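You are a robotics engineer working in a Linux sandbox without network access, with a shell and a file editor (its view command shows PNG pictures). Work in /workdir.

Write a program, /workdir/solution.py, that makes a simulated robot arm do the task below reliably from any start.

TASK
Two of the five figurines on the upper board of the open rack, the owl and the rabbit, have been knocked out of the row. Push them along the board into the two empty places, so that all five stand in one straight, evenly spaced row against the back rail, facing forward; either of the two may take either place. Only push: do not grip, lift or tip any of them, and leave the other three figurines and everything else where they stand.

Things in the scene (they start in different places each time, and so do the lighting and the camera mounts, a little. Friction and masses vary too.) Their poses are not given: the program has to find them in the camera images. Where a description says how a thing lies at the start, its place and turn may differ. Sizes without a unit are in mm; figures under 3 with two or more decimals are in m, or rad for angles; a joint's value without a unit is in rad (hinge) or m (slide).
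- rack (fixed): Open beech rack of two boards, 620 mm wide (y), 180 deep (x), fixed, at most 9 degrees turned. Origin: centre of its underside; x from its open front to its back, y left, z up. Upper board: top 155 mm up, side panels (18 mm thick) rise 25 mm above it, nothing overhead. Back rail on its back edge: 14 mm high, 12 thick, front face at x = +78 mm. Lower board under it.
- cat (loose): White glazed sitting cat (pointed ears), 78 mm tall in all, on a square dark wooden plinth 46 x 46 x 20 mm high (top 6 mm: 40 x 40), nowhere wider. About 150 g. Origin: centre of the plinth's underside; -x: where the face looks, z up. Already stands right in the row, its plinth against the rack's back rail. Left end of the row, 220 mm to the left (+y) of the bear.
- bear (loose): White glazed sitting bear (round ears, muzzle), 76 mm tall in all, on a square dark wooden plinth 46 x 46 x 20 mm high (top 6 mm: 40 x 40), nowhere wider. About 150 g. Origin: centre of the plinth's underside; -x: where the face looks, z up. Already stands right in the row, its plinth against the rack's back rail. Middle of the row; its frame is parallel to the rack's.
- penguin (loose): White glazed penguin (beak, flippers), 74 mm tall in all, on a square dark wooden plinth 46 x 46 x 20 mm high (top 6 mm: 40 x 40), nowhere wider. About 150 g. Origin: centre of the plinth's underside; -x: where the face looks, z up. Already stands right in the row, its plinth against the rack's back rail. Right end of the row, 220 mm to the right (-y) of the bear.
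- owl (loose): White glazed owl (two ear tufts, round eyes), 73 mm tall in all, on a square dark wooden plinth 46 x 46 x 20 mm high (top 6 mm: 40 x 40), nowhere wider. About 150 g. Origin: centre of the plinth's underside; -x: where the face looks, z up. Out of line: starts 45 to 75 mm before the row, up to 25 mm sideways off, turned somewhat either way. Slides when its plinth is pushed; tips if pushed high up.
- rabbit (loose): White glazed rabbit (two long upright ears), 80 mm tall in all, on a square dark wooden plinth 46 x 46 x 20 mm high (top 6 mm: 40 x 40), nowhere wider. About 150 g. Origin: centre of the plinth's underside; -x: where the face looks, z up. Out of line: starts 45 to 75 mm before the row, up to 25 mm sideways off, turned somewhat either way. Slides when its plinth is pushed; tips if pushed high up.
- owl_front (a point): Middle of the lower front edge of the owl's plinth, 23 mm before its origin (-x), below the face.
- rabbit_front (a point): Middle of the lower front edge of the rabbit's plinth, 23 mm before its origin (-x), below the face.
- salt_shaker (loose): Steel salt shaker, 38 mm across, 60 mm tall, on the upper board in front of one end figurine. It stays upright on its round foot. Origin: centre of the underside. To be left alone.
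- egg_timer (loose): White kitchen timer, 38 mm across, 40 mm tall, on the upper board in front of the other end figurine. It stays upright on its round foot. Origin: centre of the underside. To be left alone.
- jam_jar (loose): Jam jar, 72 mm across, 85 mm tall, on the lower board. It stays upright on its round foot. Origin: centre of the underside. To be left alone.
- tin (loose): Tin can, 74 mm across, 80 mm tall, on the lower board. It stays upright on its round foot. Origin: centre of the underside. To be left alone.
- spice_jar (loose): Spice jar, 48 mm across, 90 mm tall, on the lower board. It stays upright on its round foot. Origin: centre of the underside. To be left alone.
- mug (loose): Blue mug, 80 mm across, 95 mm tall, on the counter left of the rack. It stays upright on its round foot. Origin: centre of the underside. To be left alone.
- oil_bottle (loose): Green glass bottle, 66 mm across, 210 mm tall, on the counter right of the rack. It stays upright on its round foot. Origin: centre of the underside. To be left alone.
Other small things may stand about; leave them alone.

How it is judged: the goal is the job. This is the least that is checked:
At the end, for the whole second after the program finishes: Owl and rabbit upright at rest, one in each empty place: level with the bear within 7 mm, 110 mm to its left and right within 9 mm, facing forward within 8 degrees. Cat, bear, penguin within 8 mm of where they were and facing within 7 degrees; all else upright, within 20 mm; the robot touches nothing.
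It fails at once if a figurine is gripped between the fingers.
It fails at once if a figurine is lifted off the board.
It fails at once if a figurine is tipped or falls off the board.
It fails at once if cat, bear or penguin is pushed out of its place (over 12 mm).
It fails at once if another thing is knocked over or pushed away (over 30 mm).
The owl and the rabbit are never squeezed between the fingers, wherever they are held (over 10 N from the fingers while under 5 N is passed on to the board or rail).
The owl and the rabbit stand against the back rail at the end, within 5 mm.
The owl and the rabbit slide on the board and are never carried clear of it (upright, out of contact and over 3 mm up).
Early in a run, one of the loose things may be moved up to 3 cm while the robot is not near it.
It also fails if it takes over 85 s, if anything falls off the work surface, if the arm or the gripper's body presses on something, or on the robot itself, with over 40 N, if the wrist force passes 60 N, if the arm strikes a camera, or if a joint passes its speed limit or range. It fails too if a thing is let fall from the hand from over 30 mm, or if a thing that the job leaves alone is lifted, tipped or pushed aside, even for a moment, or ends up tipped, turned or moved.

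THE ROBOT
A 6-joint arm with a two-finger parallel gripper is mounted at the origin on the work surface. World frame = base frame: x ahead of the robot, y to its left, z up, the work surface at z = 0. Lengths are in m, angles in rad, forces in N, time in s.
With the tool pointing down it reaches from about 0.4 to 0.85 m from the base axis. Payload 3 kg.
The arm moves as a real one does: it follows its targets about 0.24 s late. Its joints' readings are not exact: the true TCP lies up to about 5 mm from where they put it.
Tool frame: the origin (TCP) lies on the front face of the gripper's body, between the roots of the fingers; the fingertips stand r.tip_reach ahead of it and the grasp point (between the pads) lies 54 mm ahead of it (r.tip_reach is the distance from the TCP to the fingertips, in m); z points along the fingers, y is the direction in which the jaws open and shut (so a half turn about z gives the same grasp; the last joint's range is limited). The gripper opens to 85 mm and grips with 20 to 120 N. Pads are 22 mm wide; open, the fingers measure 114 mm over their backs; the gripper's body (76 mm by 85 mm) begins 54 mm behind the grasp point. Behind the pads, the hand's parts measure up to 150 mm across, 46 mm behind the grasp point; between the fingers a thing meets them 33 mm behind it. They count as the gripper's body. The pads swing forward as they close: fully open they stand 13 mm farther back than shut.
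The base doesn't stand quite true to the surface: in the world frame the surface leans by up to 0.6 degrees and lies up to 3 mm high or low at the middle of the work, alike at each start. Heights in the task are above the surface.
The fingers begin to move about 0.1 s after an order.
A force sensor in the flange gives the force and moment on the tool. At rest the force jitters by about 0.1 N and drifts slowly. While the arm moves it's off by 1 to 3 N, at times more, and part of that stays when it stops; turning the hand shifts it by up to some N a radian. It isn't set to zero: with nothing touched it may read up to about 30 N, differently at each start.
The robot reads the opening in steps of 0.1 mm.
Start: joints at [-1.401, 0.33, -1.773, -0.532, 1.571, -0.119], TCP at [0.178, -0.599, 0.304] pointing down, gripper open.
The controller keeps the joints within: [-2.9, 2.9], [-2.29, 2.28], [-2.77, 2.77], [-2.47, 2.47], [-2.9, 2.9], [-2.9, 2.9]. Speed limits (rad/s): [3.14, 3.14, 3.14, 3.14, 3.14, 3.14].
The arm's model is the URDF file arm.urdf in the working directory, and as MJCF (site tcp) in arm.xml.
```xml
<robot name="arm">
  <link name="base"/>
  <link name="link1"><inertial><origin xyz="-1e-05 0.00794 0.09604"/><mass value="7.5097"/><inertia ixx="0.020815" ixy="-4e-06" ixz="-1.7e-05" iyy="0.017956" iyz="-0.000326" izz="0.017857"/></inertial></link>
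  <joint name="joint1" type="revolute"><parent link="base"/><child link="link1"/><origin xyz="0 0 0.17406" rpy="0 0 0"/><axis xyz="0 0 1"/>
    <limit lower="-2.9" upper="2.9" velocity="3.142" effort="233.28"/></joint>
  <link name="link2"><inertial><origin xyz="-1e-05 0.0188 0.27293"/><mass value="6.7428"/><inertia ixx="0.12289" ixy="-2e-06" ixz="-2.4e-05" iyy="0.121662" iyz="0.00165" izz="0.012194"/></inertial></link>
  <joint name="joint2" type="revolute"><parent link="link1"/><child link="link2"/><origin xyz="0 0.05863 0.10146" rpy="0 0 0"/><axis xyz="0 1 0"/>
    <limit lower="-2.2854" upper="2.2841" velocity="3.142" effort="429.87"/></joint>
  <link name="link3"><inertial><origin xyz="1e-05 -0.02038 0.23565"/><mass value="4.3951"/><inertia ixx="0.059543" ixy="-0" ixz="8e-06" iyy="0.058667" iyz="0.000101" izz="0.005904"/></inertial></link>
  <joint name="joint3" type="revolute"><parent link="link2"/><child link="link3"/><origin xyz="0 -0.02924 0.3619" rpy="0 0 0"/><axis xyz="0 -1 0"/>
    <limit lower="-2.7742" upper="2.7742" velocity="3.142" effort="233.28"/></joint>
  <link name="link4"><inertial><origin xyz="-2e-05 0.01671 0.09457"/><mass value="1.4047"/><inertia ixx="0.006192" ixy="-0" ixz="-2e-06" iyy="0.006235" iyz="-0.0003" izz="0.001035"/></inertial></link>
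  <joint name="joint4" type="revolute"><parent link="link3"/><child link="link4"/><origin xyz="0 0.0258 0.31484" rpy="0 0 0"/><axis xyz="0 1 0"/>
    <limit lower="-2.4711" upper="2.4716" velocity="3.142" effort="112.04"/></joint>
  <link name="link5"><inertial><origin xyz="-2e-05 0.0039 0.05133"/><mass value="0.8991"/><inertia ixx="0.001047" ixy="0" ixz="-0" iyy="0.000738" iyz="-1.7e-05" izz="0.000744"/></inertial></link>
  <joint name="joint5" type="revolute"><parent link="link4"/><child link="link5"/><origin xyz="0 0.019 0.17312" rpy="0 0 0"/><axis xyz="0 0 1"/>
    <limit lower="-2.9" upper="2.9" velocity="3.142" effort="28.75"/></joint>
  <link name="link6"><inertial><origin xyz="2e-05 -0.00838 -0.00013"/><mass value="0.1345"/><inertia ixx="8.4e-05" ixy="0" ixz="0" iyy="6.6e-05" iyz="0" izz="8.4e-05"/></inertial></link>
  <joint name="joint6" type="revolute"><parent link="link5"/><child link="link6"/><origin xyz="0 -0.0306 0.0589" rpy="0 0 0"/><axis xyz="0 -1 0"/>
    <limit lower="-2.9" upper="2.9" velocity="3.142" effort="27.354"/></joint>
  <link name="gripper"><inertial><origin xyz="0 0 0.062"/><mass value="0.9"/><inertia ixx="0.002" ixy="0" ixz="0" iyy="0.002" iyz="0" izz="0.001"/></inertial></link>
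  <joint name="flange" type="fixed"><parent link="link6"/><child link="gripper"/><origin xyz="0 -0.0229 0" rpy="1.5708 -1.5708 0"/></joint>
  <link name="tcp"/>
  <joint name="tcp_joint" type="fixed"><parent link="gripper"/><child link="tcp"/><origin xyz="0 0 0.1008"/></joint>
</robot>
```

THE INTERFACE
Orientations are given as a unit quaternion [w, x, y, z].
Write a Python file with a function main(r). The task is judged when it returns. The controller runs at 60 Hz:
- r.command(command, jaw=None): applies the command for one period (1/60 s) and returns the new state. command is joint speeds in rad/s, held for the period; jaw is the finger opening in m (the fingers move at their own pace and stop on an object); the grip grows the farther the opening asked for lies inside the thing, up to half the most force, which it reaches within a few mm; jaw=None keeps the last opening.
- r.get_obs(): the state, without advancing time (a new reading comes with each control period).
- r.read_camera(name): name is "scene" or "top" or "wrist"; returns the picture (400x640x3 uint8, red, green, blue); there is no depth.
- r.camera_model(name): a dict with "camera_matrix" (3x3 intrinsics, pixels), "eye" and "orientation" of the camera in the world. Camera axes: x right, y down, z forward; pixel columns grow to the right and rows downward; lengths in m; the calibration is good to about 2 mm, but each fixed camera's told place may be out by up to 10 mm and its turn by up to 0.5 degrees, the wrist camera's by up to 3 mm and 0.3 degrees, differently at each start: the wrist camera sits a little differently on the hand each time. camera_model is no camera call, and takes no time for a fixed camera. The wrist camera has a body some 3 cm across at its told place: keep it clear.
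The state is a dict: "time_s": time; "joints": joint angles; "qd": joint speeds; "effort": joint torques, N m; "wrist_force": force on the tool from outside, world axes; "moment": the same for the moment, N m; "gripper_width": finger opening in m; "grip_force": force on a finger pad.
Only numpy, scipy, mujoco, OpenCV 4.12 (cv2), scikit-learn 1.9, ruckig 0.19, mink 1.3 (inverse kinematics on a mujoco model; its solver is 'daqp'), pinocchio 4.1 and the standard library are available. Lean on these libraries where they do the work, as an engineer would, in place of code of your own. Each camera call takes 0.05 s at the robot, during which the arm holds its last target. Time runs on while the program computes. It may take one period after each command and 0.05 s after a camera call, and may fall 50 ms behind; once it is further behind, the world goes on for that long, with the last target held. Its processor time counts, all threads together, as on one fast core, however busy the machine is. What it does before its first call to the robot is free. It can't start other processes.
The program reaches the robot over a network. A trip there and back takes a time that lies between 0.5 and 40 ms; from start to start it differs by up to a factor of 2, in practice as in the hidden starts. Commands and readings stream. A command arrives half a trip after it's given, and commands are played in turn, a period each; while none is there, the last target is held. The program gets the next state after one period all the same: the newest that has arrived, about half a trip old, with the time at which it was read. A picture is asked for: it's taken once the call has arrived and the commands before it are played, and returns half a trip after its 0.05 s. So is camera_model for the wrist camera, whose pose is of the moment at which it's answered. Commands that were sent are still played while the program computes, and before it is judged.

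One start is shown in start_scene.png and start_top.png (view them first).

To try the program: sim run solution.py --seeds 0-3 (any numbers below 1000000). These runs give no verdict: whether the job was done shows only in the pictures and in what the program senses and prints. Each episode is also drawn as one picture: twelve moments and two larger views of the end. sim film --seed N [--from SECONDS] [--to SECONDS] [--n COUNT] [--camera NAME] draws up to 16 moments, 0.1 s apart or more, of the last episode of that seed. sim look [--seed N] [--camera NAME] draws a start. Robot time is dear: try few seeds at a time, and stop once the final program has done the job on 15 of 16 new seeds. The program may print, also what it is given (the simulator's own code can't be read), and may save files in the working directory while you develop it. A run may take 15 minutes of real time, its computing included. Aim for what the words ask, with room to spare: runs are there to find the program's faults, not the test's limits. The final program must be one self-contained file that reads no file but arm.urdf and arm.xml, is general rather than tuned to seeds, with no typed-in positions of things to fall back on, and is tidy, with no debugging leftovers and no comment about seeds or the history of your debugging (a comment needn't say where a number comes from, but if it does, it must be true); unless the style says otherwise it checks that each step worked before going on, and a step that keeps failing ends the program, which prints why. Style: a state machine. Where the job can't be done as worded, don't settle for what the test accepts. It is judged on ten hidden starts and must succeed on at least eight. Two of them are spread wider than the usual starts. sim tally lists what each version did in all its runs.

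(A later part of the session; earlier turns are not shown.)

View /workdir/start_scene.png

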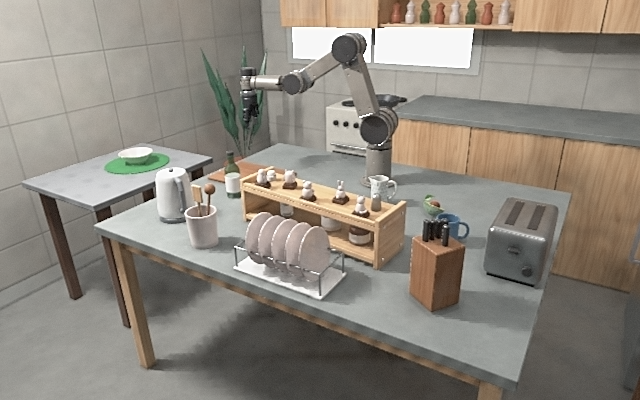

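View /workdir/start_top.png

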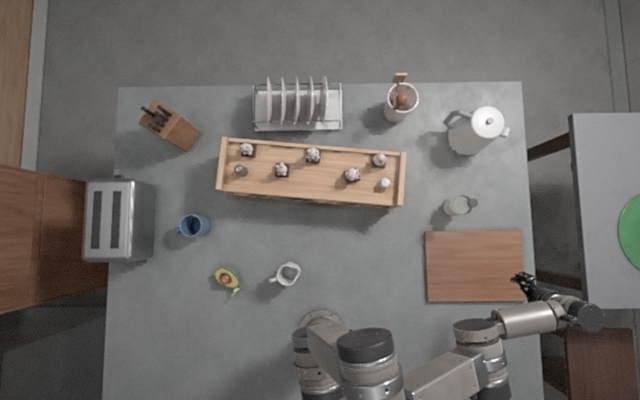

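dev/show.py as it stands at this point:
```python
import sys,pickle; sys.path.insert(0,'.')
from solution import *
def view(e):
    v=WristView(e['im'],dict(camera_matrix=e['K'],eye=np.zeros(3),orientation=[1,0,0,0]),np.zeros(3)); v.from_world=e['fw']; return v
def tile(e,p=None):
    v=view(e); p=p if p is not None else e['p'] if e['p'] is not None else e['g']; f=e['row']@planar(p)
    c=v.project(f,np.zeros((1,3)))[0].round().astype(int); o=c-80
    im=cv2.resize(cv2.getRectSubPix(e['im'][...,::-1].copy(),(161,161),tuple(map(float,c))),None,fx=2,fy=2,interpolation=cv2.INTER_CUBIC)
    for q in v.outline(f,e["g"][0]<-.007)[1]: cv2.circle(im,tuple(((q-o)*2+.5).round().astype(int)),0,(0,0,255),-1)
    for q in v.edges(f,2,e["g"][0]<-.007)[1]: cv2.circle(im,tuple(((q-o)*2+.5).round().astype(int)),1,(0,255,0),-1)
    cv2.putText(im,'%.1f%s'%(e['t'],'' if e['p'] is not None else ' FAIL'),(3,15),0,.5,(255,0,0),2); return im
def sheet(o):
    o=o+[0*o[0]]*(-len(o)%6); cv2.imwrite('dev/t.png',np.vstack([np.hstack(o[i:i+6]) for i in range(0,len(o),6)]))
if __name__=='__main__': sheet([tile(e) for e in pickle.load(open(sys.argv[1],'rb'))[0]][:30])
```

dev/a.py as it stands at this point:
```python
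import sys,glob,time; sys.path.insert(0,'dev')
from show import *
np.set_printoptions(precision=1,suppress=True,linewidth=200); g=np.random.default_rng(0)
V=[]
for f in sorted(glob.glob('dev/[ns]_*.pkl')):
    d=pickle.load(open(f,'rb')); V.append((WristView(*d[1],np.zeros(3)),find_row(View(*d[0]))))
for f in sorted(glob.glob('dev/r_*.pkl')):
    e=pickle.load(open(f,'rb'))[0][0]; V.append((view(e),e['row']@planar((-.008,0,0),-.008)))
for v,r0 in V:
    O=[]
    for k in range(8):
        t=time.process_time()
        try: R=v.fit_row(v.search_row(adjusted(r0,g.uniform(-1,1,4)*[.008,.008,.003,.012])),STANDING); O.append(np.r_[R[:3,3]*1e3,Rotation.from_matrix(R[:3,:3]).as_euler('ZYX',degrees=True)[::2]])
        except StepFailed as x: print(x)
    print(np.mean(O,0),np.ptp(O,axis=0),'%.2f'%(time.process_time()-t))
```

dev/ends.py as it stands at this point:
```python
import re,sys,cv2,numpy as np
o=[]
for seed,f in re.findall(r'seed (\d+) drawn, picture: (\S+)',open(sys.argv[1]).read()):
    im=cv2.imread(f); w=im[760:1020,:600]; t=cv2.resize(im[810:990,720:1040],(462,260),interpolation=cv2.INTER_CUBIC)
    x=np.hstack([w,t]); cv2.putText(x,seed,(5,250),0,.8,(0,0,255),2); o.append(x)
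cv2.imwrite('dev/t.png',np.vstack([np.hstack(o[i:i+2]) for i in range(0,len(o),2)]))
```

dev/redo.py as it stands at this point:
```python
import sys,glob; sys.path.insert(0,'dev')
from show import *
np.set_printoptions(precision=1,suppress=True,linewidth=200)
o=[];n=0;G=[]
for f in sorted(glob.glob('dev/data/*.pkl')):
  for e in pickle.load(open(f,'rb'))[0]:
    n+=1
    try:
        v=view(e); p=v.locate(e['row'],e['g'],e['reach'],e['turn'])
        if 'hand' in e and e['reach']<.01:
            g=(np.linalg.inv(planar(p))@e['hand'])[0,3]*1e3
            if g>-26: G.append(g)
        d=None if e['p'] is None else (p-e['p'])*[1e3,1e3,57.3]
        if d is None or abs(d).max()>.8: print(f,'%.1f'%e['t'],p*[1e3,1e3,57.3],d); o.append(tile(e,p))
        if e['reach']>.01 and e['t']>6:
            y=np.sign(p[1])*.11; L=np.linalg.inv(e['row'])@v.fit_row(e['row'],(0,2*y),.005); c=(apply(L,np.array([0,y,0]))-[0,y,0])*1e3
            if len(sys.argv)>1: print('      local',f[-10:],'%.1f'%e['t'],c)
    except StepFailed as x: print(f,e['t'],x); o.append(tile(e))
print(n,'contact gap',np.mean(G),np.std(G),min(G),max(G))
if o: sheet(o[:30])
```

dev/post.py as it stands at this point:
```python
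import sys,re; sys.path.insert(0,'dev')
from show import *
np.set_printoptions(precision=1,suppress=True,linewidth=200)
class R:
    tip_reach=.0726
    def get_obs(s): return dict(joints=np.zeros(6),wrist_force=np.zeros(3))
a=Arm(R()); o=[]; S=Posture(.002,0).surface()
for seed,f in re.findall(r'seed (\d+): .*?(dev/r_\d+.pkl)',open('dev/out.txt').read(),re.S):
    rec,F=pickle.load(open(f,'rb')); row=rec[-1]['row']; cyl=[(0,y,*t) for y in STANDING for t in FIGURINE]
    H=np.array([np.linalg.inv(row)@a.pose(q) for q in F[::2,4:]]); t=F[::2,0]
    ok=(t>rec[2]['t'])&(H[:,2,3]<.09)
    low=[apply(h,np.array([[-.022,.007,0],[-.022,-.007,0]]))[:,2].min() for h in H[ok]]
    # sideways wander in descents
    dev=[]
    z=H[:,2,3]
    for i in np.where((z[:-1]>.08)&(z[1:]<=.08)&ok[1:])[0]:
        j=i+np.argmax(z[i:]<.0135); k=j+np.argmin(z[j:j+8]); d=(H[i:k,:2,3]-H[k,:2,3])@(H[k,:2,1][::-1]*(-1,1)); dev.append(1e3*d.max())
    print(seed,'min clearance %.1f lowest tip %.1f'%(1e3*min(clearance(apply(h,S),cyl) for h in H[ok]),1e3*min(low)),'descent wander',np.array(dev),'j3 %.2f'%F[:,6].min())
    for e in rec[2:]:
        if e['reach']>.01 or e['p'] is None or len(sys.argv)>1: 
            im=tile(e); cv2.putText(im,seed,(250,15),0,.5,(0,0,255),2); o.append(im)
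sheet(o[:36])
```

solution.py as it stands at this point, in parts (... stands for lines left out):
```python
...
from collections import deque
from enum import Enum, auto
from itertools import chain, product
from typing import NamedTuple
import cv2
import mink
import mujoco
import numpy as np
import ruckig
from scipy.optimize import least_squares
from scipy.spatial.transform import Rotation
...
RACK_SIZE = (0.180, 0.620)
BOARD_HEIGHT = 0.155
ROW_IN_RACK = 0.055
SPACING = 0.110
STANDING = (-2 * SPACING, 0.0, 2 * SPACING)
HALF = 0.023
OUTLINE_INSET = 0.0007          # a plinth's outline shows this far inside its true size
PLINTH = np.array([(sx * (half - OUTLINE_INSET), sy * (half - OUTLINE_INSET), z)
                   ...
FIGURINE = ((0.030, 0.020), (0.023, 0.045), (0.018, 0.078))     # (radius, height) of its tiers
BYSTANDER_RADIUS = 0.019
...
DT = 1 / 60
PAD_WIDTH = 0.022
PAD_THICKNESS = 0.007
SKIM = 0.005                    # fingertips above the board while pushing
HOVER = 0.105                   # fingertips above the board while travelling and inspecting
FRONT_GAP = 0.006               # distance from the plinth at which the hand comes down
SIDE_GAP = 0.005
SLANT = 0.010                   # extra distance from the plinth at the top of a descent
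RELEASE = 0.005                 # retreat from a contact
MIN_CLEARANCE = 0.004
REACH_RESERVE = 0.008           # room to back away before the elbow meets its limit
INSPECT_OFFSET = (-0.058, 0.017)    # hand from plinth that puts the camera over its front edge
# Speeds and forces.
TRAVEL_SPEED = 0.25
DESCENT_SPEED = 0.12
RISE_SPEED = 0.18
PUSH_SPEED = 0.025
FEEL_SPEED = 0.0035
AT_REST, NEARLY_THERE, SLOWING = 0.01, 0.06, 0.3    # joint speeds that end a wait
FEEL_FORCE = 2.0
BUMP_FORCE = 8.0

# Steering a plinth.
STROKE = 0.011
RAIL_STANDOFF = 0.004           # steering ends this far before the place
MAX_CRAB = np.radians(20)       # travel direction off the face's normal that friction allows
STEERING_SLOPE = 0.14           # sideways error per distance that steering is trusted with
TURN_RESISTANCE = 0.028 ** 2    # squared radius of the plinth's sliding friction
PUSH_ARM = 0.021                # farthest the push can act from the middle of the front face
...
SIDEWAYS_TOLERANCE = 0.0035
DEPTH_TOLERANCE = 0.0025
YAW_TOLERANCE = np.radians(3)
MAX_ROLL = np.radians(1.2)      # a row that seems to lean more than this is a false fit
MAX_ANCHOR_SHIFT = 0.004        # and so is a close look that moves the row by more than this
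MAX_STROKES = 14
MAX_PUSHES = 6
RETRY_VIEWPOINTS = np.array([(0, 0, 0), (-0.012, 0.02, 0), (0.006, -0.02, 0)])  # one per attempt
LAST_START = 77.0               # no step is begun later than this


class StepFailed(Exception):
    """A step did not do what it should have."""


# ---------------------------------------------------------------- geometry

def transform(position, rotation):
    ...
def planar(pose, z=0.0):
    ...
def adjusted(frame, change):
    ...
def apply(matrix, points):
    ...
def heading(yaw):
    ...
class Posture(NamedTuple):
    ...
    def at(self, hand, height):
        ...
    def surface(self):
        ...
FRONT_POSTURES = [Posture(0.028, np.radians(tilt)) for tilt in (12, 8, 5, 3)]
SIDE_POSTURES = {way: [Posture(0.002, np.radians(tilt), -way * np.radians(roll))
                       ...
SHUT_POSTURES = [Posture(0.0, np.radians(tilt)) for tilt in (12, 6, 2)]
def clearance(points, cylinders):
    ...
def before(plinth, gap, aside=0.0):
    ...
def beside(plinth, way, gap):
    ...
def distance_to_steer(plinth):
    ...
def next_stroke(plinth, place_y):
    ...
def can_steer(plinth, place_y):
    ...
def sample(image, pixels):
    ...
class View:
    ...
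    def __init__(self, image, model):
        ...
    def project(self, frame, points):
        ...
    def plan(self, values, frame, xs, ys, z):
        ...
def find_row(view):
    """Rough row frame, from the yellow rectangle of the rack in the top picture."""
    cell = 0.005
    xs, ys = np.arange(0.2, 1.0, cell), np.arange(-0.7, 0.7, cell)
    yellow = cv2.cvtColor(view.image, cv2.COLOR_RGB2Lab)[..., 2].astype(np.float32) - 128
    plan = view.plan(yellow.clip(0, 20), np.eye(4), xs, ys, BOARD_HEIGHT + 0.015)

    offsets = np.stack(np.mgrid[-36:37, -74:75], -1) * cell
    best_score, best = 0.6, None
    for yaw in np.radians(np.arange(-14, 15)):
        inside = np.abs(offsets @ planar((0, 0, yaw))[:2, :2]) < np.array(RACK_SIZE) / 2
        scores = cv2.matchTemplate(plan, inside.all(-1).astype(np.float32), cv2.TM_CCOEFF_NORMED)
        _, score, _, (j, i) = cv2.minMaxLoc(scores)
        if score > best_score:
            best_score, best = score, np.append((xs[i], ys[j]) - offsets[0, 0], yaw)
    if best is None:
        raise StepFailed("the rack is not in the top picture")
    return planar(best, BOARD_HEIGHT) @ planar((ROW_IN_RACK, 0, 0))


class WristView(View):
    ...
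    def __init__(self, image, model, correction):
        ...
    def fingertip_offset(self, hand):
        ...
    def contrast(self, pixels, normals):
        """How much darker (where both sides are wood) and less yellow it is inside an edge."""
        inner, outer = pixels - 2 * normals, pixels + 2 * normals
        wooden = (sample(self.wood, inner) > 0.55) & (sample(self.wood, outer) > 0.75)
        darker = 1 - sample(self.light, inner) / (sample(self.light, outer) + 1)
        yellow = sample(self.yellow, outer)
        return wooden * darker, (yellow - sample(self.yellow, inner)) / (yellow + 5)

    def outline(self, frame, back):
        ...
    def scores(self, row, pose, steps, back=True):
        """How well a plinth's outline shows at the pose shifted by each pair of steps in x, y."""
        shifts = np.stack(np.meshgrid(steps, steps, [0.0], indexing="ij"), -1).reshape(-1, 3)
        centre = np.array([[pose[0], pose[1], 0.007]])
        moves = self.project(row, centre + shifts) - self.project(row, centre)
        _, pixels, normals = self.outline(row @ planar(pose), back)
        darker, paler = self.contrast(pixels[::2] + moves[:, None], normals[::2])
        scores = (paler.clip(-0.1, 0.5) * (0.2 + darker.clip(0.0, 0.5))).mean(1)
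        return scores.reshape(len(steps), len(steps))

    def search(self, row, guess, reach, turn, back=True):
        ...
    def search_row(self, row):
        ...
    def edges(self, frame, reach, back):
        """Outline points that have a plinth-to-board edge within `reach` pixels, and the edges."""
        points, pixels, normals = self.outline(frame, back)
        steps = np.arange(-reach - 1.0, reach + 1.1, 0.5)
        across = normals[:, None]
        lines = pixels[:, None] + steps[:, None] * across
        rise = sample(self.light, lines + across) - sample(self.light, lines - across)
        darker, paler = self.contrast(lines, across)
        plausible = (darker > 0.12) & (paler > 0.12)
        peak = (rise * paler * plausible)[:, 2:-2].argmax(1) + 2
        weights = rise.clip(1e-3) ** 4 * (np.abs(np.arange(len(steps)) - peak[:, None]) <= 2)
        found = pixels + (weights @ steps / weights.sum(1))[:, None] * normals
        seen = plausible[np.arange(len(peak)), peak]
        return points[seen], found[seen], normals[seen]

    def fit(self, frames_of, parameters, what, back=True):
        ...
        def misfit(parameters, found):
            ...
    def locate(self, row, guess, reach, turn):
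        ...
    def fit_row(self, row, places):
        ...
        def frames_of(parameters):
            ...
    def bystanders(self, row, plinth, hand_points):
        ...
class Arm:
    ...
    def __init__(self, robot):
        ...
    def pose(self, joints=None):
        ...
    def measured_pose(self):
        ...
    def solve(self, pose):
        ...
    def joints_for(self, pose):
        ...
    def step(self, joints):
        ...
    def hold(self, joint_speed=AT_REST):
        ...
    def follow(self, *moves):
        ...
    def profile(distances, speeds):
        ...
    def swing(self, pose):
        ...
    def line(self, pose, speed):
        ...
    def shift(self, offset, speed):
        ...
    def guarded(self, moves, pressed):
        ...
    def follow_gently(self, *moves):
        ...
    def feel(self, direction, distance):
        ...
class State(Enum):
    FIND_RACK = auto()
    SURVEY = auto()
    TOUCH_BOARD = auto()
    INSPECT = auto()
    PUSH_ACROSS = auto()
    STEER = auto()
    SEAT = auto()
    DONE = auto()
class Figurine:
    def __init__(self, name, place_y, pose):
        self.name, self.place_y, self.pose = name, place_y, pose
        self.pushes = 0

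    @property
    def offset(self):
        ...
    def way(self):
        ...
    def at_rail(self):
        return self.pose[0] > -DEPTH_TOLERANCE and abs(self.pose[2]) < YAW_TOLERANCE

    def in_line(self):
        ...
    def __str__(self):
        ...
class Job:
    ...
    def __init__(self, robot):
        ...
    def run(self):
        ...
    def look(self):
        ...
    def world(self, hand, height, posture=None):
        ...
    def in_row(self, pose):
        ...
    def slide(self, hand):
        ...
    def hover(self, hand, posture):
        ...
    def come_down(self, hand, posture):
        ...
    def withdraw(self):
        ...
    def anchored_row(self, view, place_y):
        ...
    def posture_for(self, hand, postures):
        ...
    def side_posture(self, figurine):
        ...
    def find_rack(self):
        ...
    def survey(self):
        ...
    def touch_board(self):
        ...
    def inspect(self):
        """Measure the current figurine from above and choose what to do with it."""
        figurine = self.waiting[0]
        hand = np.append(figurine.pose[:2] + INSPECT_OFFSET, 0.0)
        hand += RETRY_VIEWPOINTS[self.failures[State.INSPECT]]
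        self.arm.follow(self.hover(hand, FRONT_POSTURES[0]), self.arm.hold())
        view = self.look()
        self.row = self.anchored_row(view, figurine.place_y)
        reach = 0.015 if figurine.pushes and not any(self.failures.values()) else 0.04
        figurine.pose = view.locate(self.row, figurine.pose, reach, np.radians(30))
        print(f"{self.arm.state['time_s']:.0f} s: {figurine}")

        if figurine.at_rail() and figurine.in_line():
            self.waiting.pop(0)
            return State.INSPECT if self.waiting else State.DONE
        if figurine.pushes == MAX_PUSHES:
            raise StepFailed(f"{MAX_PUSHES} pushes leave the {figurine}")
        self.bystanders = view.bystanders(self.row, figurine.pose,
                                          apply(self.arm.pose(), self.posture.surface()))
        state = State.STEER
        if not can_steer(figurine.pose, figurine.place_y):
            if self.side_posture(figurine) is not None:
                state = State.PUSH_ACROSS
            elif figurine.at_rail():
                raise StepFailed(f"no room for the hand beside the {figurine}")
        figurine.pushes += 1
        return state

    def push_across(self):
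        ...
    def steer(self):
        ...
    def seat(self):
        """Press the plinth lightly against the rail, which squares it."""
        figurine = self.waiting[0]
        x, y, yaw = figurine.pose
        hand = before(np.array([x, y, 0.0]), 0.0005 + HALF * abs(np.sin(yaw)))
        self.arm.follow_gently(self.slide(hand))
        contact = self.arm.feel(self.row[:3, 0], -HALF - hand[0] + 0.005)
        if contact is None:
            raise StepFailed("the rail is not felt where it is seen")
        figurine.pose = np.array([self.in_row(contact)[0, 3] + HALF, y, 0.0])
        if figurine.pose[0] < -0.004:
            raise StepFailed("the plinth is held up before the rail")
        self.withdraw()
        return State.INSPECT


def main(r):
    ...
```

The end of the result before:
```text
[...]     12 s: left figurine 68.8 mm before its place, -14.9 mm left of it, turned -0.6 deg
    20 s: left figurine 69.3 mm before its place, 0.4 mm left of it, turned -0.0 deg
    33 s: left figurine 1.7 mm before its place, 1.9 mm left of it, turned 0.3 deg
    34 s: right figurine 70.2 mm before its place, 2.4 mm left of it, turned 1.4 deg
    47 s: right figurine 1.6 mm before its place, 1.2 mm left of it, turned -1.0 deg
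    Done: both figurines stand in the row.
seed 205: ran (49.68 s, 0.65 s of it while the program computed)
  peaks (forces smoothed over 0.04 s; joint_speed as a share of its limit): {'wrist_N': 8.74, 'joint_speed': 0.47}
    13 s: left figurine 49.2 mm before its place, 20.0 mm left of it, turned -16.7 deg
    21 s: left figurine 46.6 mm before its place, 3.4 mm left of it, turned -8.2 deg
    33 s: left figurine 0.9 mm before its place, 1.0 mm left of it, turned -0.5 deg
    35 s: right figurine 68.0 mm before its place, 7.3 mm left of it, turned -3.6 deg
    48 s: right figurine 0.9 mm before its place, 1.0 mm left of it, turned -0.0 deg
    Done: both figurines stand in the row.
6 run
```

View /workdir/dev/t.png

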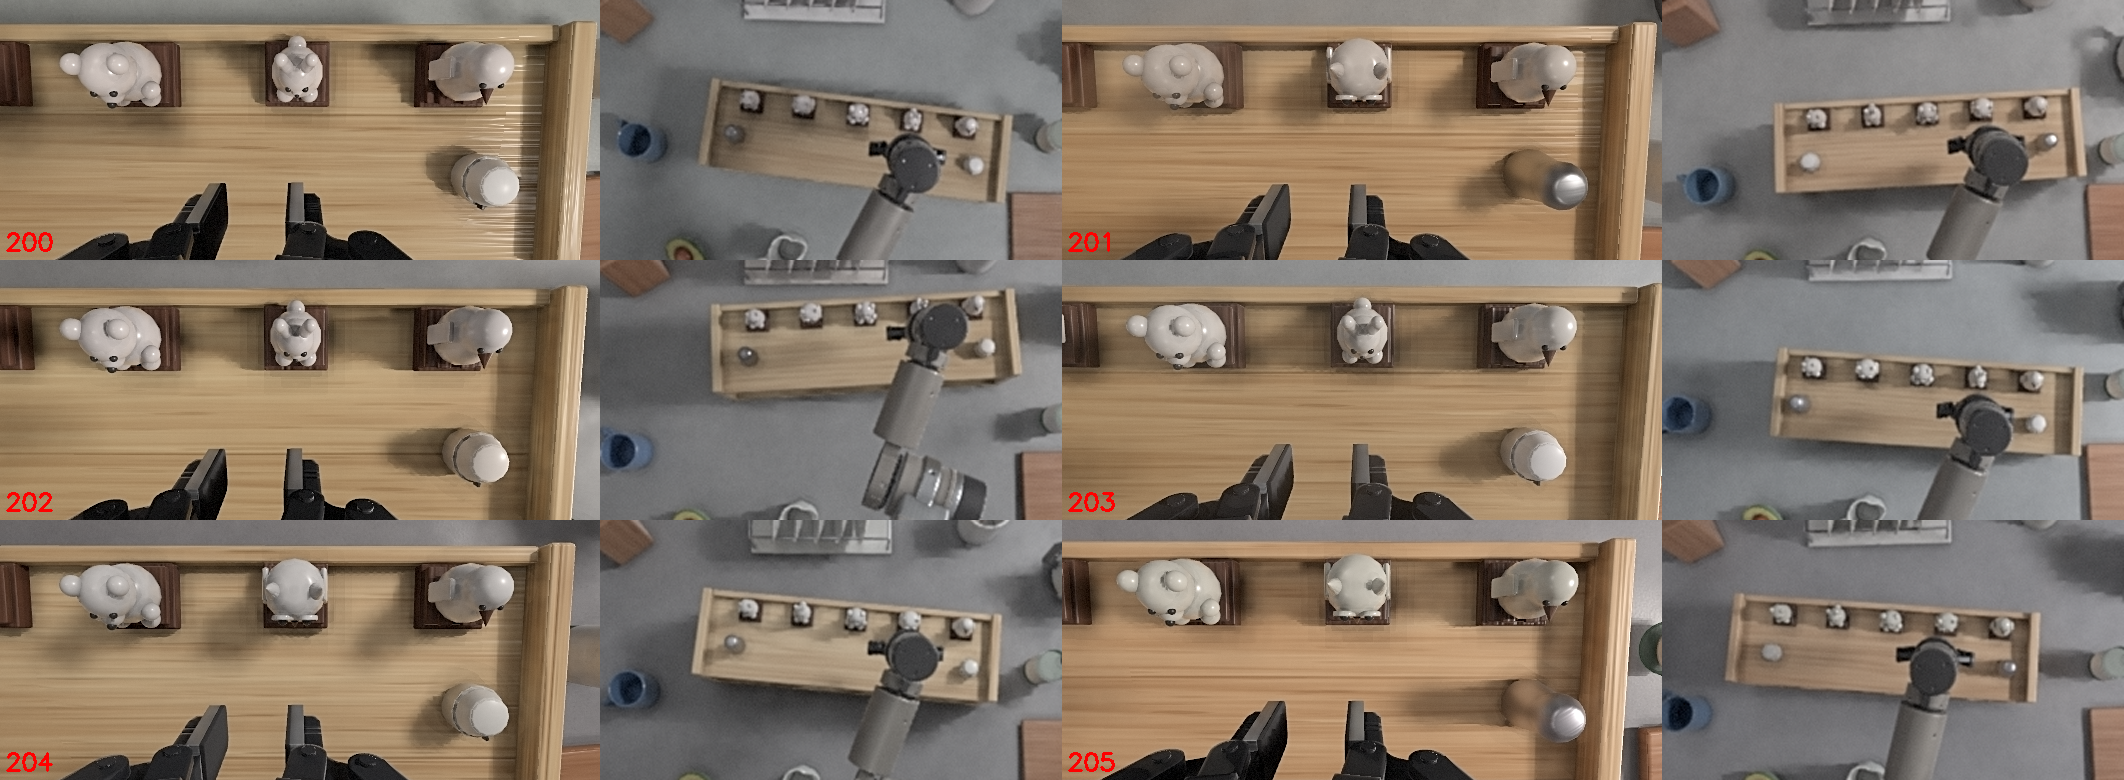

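```bash
cd /workdir; cp dev/r_202200.pkl dev/r_307995.pkl dev/data/; cat > dev/a.py <<'E'
import sys,glob; sys.path.insert(0,'dev')
from show import *
np.set_printoptions(precision=3,suppress=True,linewidth=200)
rec=pickle.load(open('dev/r_202200.pkl','rb'))[0]; e=rec[-1]; v=view(e)
c=v.project(e['row']@planar(e['g']),np.zeros((1,3)))[0].round().astype(int); w=45
cm=lambda x: cv2.applyColorMap(x.clip(0,255).astype(np.uint8),cv2.COLORMAP_TURBO)
Z=lambda x:cv2.resize(x[c[1]-w:c[1]+w,c[0]-w:c[0]+w],(450,450),interpolation=cv2.INTER_CUBIC)
cv2.imwrite('dev/t.png',np.hstack([cv2.resize(tile(e),(450,450)),Z(v.image[...,::-1]),Z(cm(v.light*1.5)),Z(cm(v.yellow*7))]))
print(v.scores(e['row'],(0,-.11,0),np.arange(-8,9)*.001,False)[:,8])
E
python3 dev/a.py
```

View /workdir/dev/t.png

```text
[0.11  0.124 0.156 0.172 0.185 0.188 0.19  0.179 0.165 0.129 0.109 0.096 0.094 0.091 0.093 0.089 0.072]
```

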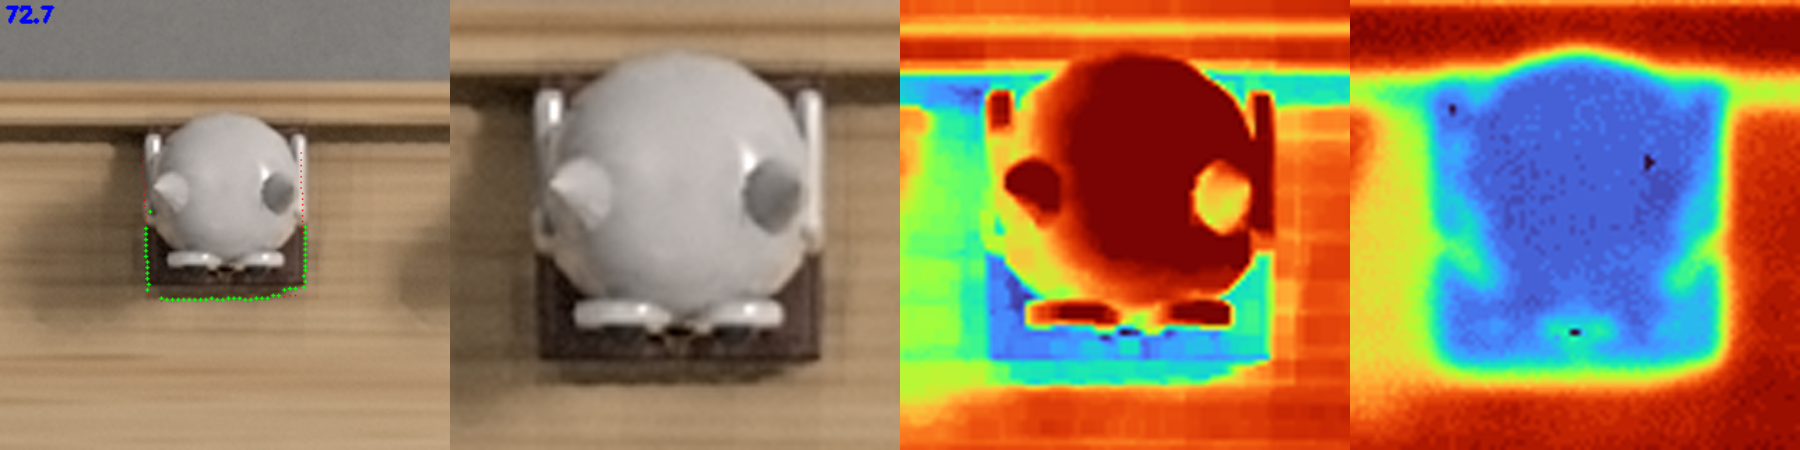

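```bash
cd /workdir; python3 - <<'E'
s=open('solution.py').read()
def rep(a,b):
    global s
    assert s.count(a)>=1,a
    s=s.replace(a,b)
rep("        self.pushes = 0\n","        self.pushes = 0\n        self.seated = False         # felt against the rail, and not pushed since\n")
rep("        return self.pose[0] > -DEPTH_TOLERANCE and abs","        return (self.seated or self.pose[0] > -DEPTH_TOLERANCE) and abs")
rep('''        figurine.pose = view.locate(self.row, figurine.pose, reach, np.radians(30))
''','''        seen = view.locate(self.row, figurine.pose, reach, np.radians(30))
        if figurine.seated:         # the felt depth is surer: a shadow can pass for the front edge
            seen[0] = figurine.pose[0]
        figurine.pose = seen
''')
rep("        figurine.pushes += 1\n","        figurine.pushes += 1\n        figurine.seated = False\n")
rep('''        if figurine.pose[0] < -0.004:
            raise StepFailed("the plinth is held up before the rail")
''','''        if figurine.pose[0] < -DEPTH_TOLERANCE:
            raise StepFailed("the plinth is held up before the rail")
        figurine.seated = True
''')
rep("(self.seated or self.pose[0] > -DEPTH_TOLERANCE) and abs","self.pose[0] > -DEPTH_TOLERANCE and abs")
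rep("FEEL_FORCE = 2.0","FEEL_FORCE = 2.5")
open('solution.py','w').write(s)
E
cat > dev/a.py <<'E'
import sys,glob,pickle,types; sys.path.insert(0,'dev')
import numpy as np
np.set_printoptions(precision=1,suppress=True,linewidth=200)
src=open('solution.py').read()
A=("peak = (rise * paler * plausible)","peak = (rise / (sample(self.light, lines) + 1) * paler * plausible)")
B=("/ (yellow + 5)","/ (yellow + 2)"); C=("paler.clip(-0.1, 0.5) * (0.2 + darker.clip(0.0, 0.5))","paler.clip(-0.1, 0.7) * (0.2 + darker.clip(0.0, 0.7))")
D=("pixels - 2 * normals, pixels + 2 * normals","pixels - 1.5 * normals, pixels + 1.5 * normals")
E=[(f,e) for f in sorted(glob.glob('dev/data/*.pkl')) for e in pickle.load(open(f,'rb'))[0][2:]]; base=None
for name,reps in (('cur',[]),('A',[A]),('ABC',[A,B,C]),('ABCD',[A,B,C,D])):
    s=src
    for a,b in reps: assert a in s; s=s.replace(a,b)
    m={}; exec(s,m); P=[]
    for f,e in E:
        v=m['WristView'](e['im'],dict(camera_matrix=e['K'],eye=np.zeros(3),orientation=[1,0,0,0]),np.zeros(3)); v.from_world=e['fw']
        try: P.append(v.locate(e['row'],e['g'],e['reach'],e['turn'])*[1e3,1e3,57.3])
        except m['StepFailed']: P.append(np.full(3,99.))
    P=np.array(P); base=P if base is None else base
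    print(name,len(P),'fails',(P[:,0]==99).sum(),'at rail x',np.sort(P[[e['g'][0]>-.006 for f,e in E],0]))
    for (f,e),p,b in zip(E,P,base):
        if abs(p-b).max()>1: print('   ',f[-10:],'%.1f'%e['t'],b,p)
E
python3 dev/a.py
```

```text
cur 127 fails 0 at rail x [-4.9 -4.8 -4.7 -2.4 -1.4 -1.3 -1.2 -1.  -1.  -0.9 -0.9 -0.9 -0.8 -0.7 -0.7 -0.6 -0.4 -0.4 -0.2 -0.1  0.   0.1  0.2]
A 127 fails 0 at rail x [-4.8 -4.7 -4.6 -2.4 -1.4 -1.3 -1.1 -1.  -0.9 -0.9 -0.9 -0.8 -0.7 -0.7 -0.6 -0.5 -0.4 -0.3 -0.1 -0.1  0.   0.1  0.2]
ABC 127 fails 0 at rail x [-4.8 -4.6 -2.4 -1.4 -1.3 -1.1 -1.1 -1.  -0.9 -0.9 -0.9 -0.8 -0.7 -0.7 -0.6 -0.5 -0.4 -0.3 -0.1 -0.1  0.   0.1  0.2]
    202200.pkl 57.5 [  -4.9 -110.1    1.7] [  -1.1 -110.5   -0.4]
    202200.pkl 65.1 [  -4.8 -110.     2.1] [  -4.8 -110.2    0.8]
ABCD 127 fails 0 at rail x [-4.8 -4.6 -2.4 -1.4 -1.3 -1.1 -1.  -1.  -0.9 -0.9 -0.9 -0.9 -0.7 -0.7 -0.6 -0.5 -0.4 -0.3 -0.1 -0.1  0.   0.1  0.2]
    202200.pkl 57.5 [  -4.9 -110.1    1.7] [  -1.  -110.5   -0.4]
    397131.pkl 22.2 [-48.1 109.3  10. ] [-48.1 108.8  11.3]
```

```bash
cd /workdir; md5sum solution.py; sim run solution.py --seeds 102 | grep -v -e printed -e drawn; sim run solution.py --seeds 300-307 > dev/f3.txt; grep -v -e printed -e drawn dev/f3.txt; python3 dev/ends.py dev/f3.txt
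```

View /workdir/dev/t.png

```text
8bf771b9be4ad550fefdf00dd0eef669  solution.py
seed 102: ran (58.93 s, 0.72 s of it while the program computed)
  peaks (forces smoothed over 0.04 s; joint_speed as a share of its limit): {'wrist_N': 10.77, 'joint_speed': 0.52}
    12 s: left figurine 58.9 mm before its place, 21.2 mm left of it, turned 21.6 deg
    20 s: left figurine 58.0 mm before its place, 0.8 mm left of it, turned 23.2 deg
    33 s: left figurine -0.2 mm before its place, 1.3 mm left of it, turned -0.1 deg
    35 s: right figurine 70.6 mm before its place, 4.8 mm left of it, turned 21.8 deg
    43 s: right figurine 70.2 mm before its place, 1.1 mm left of it, turned 20.9 deg
    58 s: right figurine -0.4 mm before its place, -0.9 mm left of it, turned -0.7 deg
    Done: both figurines stand in the row.
1 run
seed 300: ran (64.38 s, 0.83 s of it while the program computed)
  peaks (forces smoothed over 0.04 s; joint_speed as a share of its limit): {'wrist_N': 13.23, 'joint_speed': 0.53}
    12 s: left figurine 48.3 mm before its place, -7.2 mm left of it, turned 15.2 deg
    20 s: left figurine 48.7 mm before its place, -1.2 mm left of it, turned 11.3 deg
    32 s: left figurine 2.0 mm before its place, 0.6 mm left of it, turned 0.2 deg
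    34 s: right figurine 73.8 mm before its place, -24.8 mm left of it, turned 0.6 deg
    43 s: right figurine 73.9 mm before its place, -0.7 mm left of it, turned -3.0 deg
    SEAT failed: the plinth is held up before the rail.
    55 s: right figurine 5.9 mm before its place, 0.3 mm left of it, turned 0.0 deg
    63 s: right figurine 1.6 mm before its place, 0.4 mm left of it, turned -0.1 deg
    Done: both figurines stand in the row.
seed 301: ran (56.94 s, 0.74 s of it while the program computed)
  peaks (forces smoothed over 0.04 s; joint_speed as a share of its limit): {'wrist_N': 9.66, 'joint_speed': 0.5}
    12 s: left figurine 55.2 mm before its place, 12.6 mm left of it, turned 23.6 deg
    20 s: left figurine 54.3 mm before its place, 0.7 mm left of it, turned 25.9 deg
    33 s: left figurine -0.1 mm before its place, 0.5 mm left of it, turned -0.4 deg
    35 s: right figurine 62.1 mm before its place, -15.1 mm left of it, turned -4.0 deg
    43 s: right figurine 61.8 mm before its place, -0.5 mm left of it, turned -4.5 deg
    56 s: right figurine -0.3 mm before its place, 1.0 mm left of it, turned -0.8 deg
    Done: both figurines stand in the row.
seed 302: ran (48.84 s, 0.7 s of it while the program computed)
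  peaks (forces smoothed over 0.04 s; joint_speed as a share of its limit): {'wrist_N': 10.52, 'joint_speed': 0.5}
    12 s: left figurine 71.0 mm before its place, -2.0 mm left of it, turned -11.7 deg
    26 s: left figurine -0.8 mm before its place, 0.3 mm left of it, turned -0.3 deg
    27 s: right figurine 57.9 mm before its place, 21.3 mm left of it, turned -1.6 deg
    36 s: right figurine 54.4 mm before its place, 1.3 mm left of it, turned 3.5 deg
    47 s: right figurine 1.9 mm before its place, 0.6 mm left of it, turned 0.5 deg
    Done: both figurines stand in the row.
seed 303: ran (66.24 s, 0.82 s of it while the program computed)
  peaks (forces smoothed over 0.04 s; joint_speed as a share of its limit): {'wrist_N': 14.01, 'joint_speed': 0.51}
    12 s: left figurine 59.5 mm before its place, 16.9 mm left of it, turned -13.1 deg
    21 s: left figurine 58.5 mm before its place, 2.7 mm left of it, turned -6.3 deg
    SEAT failed: the plinth is held up before the rail.
    33 s: left figurine 7.8 mm before its place, 1.0 mm left of it, turned 1.9 deg
    41 s: left figurine 2.0 mm before its place, 0.8 mm left of it, turned 1.1 deg
    42 s: right figurine 70.4 mm before its place, 22.4 mm left of it, turned -25.2 deg
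    51 s: right figurine 64.8 mm before its place, 2.5 mm left of it, turned -17.0 deg
    65 s: right figurine 2.0 mm before its place, -0.1 mm left of it, turned -0.6 deg
    Done: both figurines stand in the row.
seed 304: ran (50.62 s, 0.66 s of it while the program computed)
  peaks (forces smoothed over 0.04 s; joint_speed as a share of its limit): {'wrist_N': 9.86, 'joint_speed': 0.47}
    12 s: left figurine 73.7 mm before its place, -1.6 mm left of it, turned -14.8 deg
    26 s: left figurine -0.2 mm before its place, 0.8 mm left of it, turned -0.3 deg
    28 s: right figurine 54.8 mm before its place, -12.7 mm left of it, turned -19.7 deg
    36 s: right figurine 53.9 mm before its place, -0.6 mm left of it, turned -19.5 deg
    49 s: right figurine -0.3 mm before its place, 0.3 mm left of it, turned 0.3 deg
    Done: both figurines stand in the row.
seed 305: ran (58.25 s, 0.68 s of it while the program computed)
  peaks (forces smoothed over 0.04 s; joint_speed as a share of its limit): {'wrist_N': 9.16, 'joint_speed': 0.52}
    12 s: left figurine 74.7 mm before its place, -18.5 mm left of it, turned -8.3 deg
    20 s: left figurine 74.8 mm before its place, 0.6 mm left of it, turned -10.6 deg
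    35 s: left figurine -0.5 mm before its place, 1.3 mm left of it, turned -0.5 deg
    36 s: right figurine 55.6 mm before its place, -17.3 mm left of it, turned -4.8 deg
    45 s: right figurine 55.5 mm before its place, -0.2 mm left of it, turned -5.3 deg
    57 s: right figurine -0.8 mm before its place, 1.2 mm left of it, turned -0.2 deg
    Done: both figurines stand in the row.
seed 306: ran (50.0 s, 0.66 s of it while the program computed)
  peaks (forces smoothed over 0.04 s; joint_speed as a share of its limit): {'wrist_N': 10.6, 'joint_speed': 0.48}
    12 s: left figurine 71.8 mm before its place, 0.7 mm left of it, turned -15.7 deg
    26 s: left figurine 0.1 mm before its place, 0.2 mm left of it, turned 0.3 deg
    27 s: right figurine 64.7 mm before its place, -18.3 mm left of it, turned -8.0 deg
    36 s: right figurine 64.2 mm before its place, -1.1 mm left of it, turned -8.3 deg
    49 s: right figurine 0.2 mm before its place, -0.8 mm left of it, turned -0.1 deg
    Done: both figurines stand in the row.
seed 307: ran (56.73 s, 0.72 s of it while the program computed)
  peaks (forces smoothed over 0.04 s; joint_speed as a share of its limit): {'wrist_N': 7.9, 'joint_speed': 0.49}
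    12 s: left figurine 72.2 mm before its place, 16.9 mm left of it, turned 10.8 deg
    20 s: left figurine 71.6 mm before its place, 1.0 mm left of it, turned 12.3 deg
    34 s: left figurine 0.6 mm before its place, 1.2 mm left of it, turned -0.0 deg
    35 s: right figurine 54.9 mm before its place, 17.5 mm left of it, turned 2.6 deg
    44 s: right figurine 53.2 mm before its place, 0.7 mm left of it, turned 3.5 deg
    55 s: right figurine 0.4 mm before its place, 0.5 mm left of it, turned -0.1 deg
    Done: both figurines stand in the row.
8 run
```

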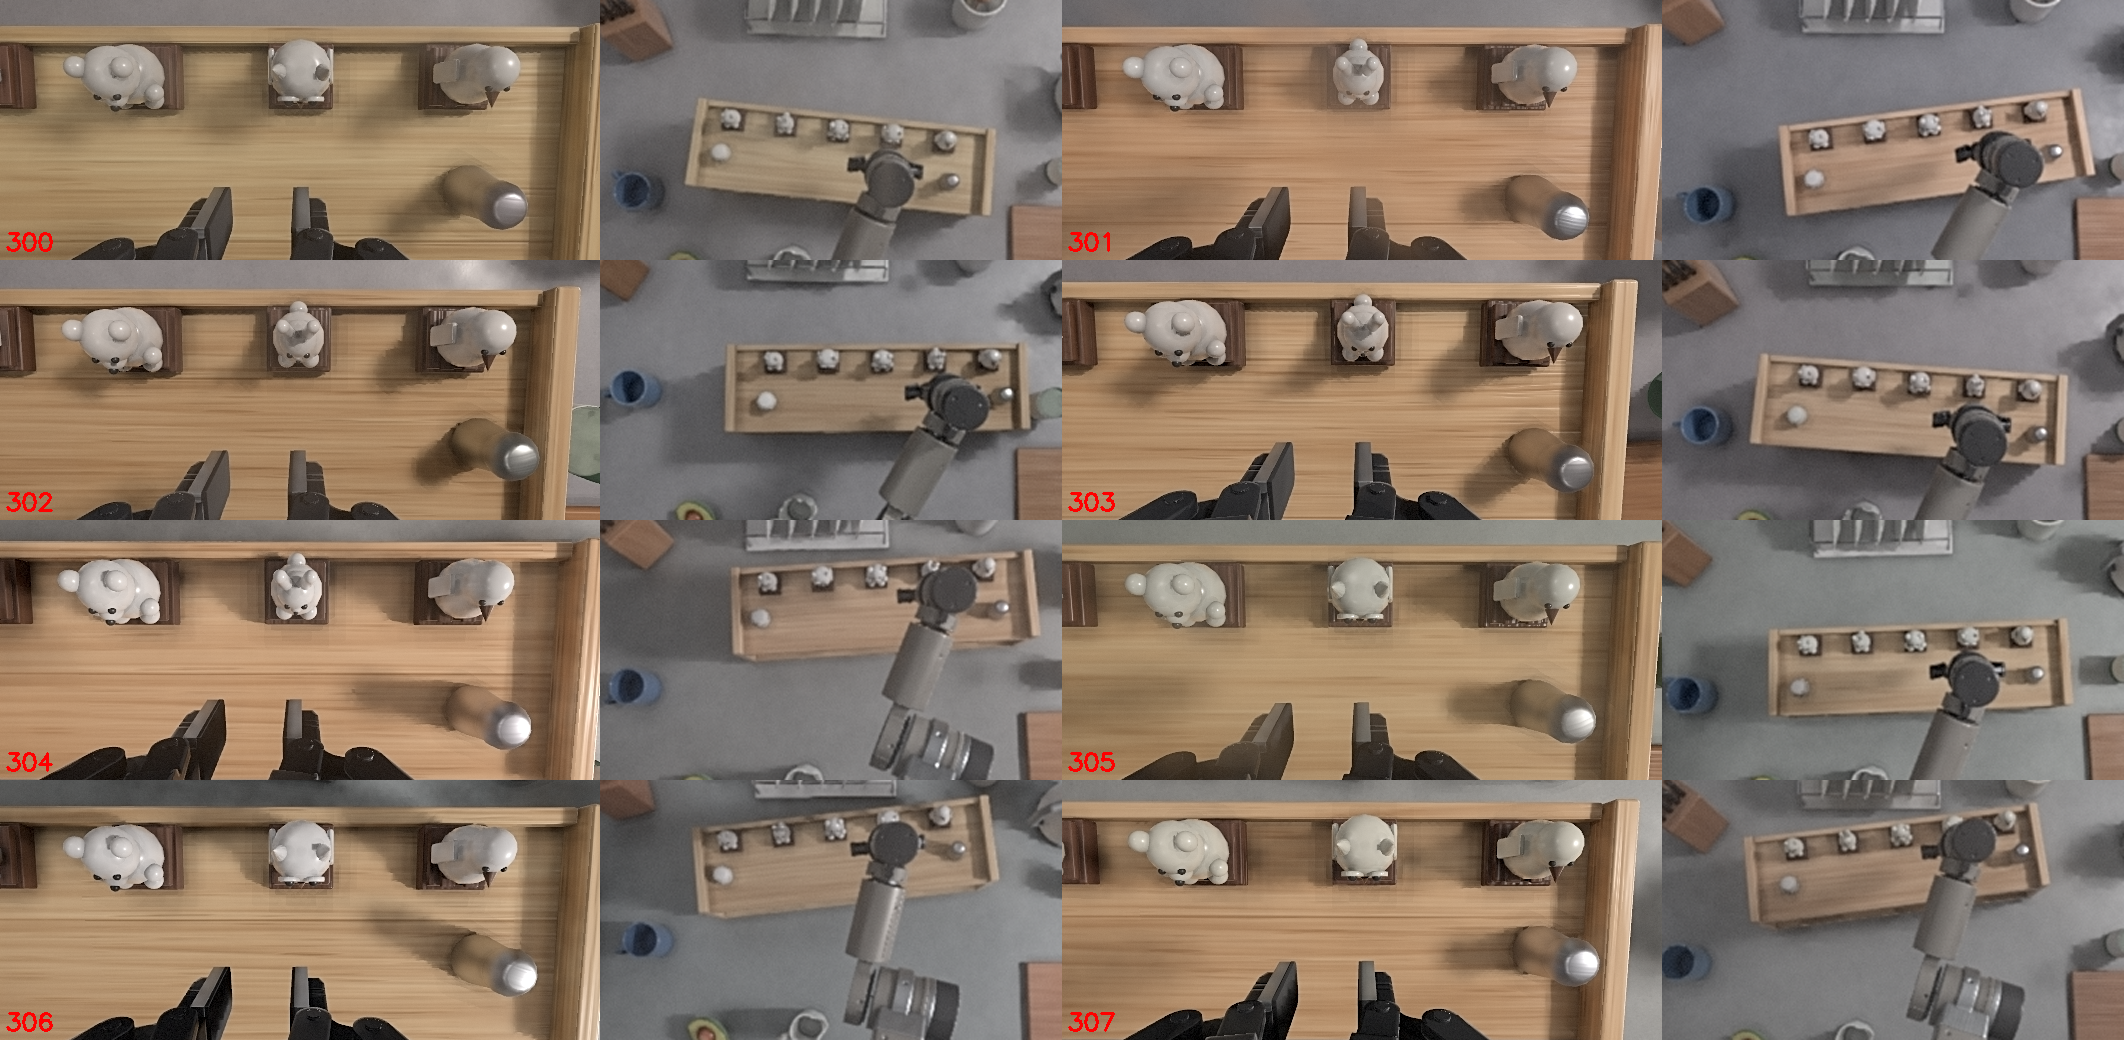

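```bash
cd /workdir; (cat solution.py; echo "LAST_START=33"; cat <<'E'
import pickle
_fo=WristView.fingertip_offset
def _f(s,h):
    c=_fo(s,h); pickle.dump((s.image,s.intrinsics,s.from_world,h,c),open('dev/tip.pkl','wb')); return c
WristView.fingertip_offset=_f
E
cat dev/hook.py) > dev/run.py; sim run dev/run.py --seeds 303 > dev/out.txt; grep -v -e File -e '~~' dev/out.txt; cat > dev/a.py <<'E'
import sys,re; sys.path.insert(0,'dev')
from show import *
rec=pickle.load(open(re.search(r'dev/r_\d+.pkl',open('dev/out.txt').read())[0],'rb'))[0]
im,K,fw,h,c=pickle.load(open('dev/tip.pkl','rb')); v=view(dict(im=im,K=K,fw=fw.copy())); v.from_world[:3,3]+=c
t=cv2.resize(im[225:305,235:315,::-1],(322,322),interpolation=cv2.INTER_CUBIC)
for p in v.project(h,np.array([[0,.007,0],[0,-.007,0]])): cv2.circle(t,tuple(((p-(235,225))*4.025+1.5).round().astype(int)),2,(0,0,255),-1)
o=[t]+[tile(e) for e in rec]
for e in rec:
    if e['reach']>.01: o+=[tile(dict(e,g=np.array([-1,0,0])),np.array([0,y,0])) for y in (0,.22)]
sheet(o)
E
python3 dev/a.py
```

View /workdir/dev/t.png

```text
seed 303: stopped at 37.96 s: the program stopped with an error, or used up its computing time (37.96 s, 0.67 s of it while the program computed)
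  peaks (forces smoothed over 0.04 s; joint_speed as a share of its limit): {'wrist_N': 14.01, 'joint_speed': 0.48}
  printed:
    Traceback (most recent call last):
    program.StepFailed: out of time before SEAT
       posture [12.  0.]
       9.4 feel [-74.6  20.8   1.2] corr [0. 1. 0.]
    12 s: left figurine 59.5 mm before its place, 16.9 mm left of it, turned -13.1 deg
       posture [12. 18.]
       posture [12. 18.]
    21 s: left figurine 58.5 mm before its place, 2.7 mm left of it, turned -6.3 deg
       posture [12.  0.]
       23.2 seen [-58.9 112.1  -6.3] d [-0.3 -0.6 -0. ] hand [-27.8   0.6  10.8]
       25.2 seen [-47.4 112.8   0.4] d [ 1.  -0.   0.4] hand [-24.1   0.2   9.6]
       26.3 seen [-35.4 111.9   0.1] d [1.3 0.6 0.1] hand [-24.   -0.3  10.5]
       27.6 seen [-18.8 110.1   0.2] d [1.  0.1 0.2] hand [-24.1  -0.3  10. ]
       30.3 feel [-26.1 109.8  10.4] corr [ 0.4  0.6 -3.4]
    SEAT failed: the plinth is held up before the rail.
    33 s: left figurine 7.8 mm before its place, 1.0 mm left of it, turned 1.9 deg
       posture [12.  0.]
       34.9 seen [ -6.4 110.   -0.2] d [ 1.5 -0.9 -2.1] hand [-29.6  -0.1  10.8]
    dev/r_179717.pkl
seed 303 drawn, picture: /workdir/pics/film_50_303.png
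1 run
```

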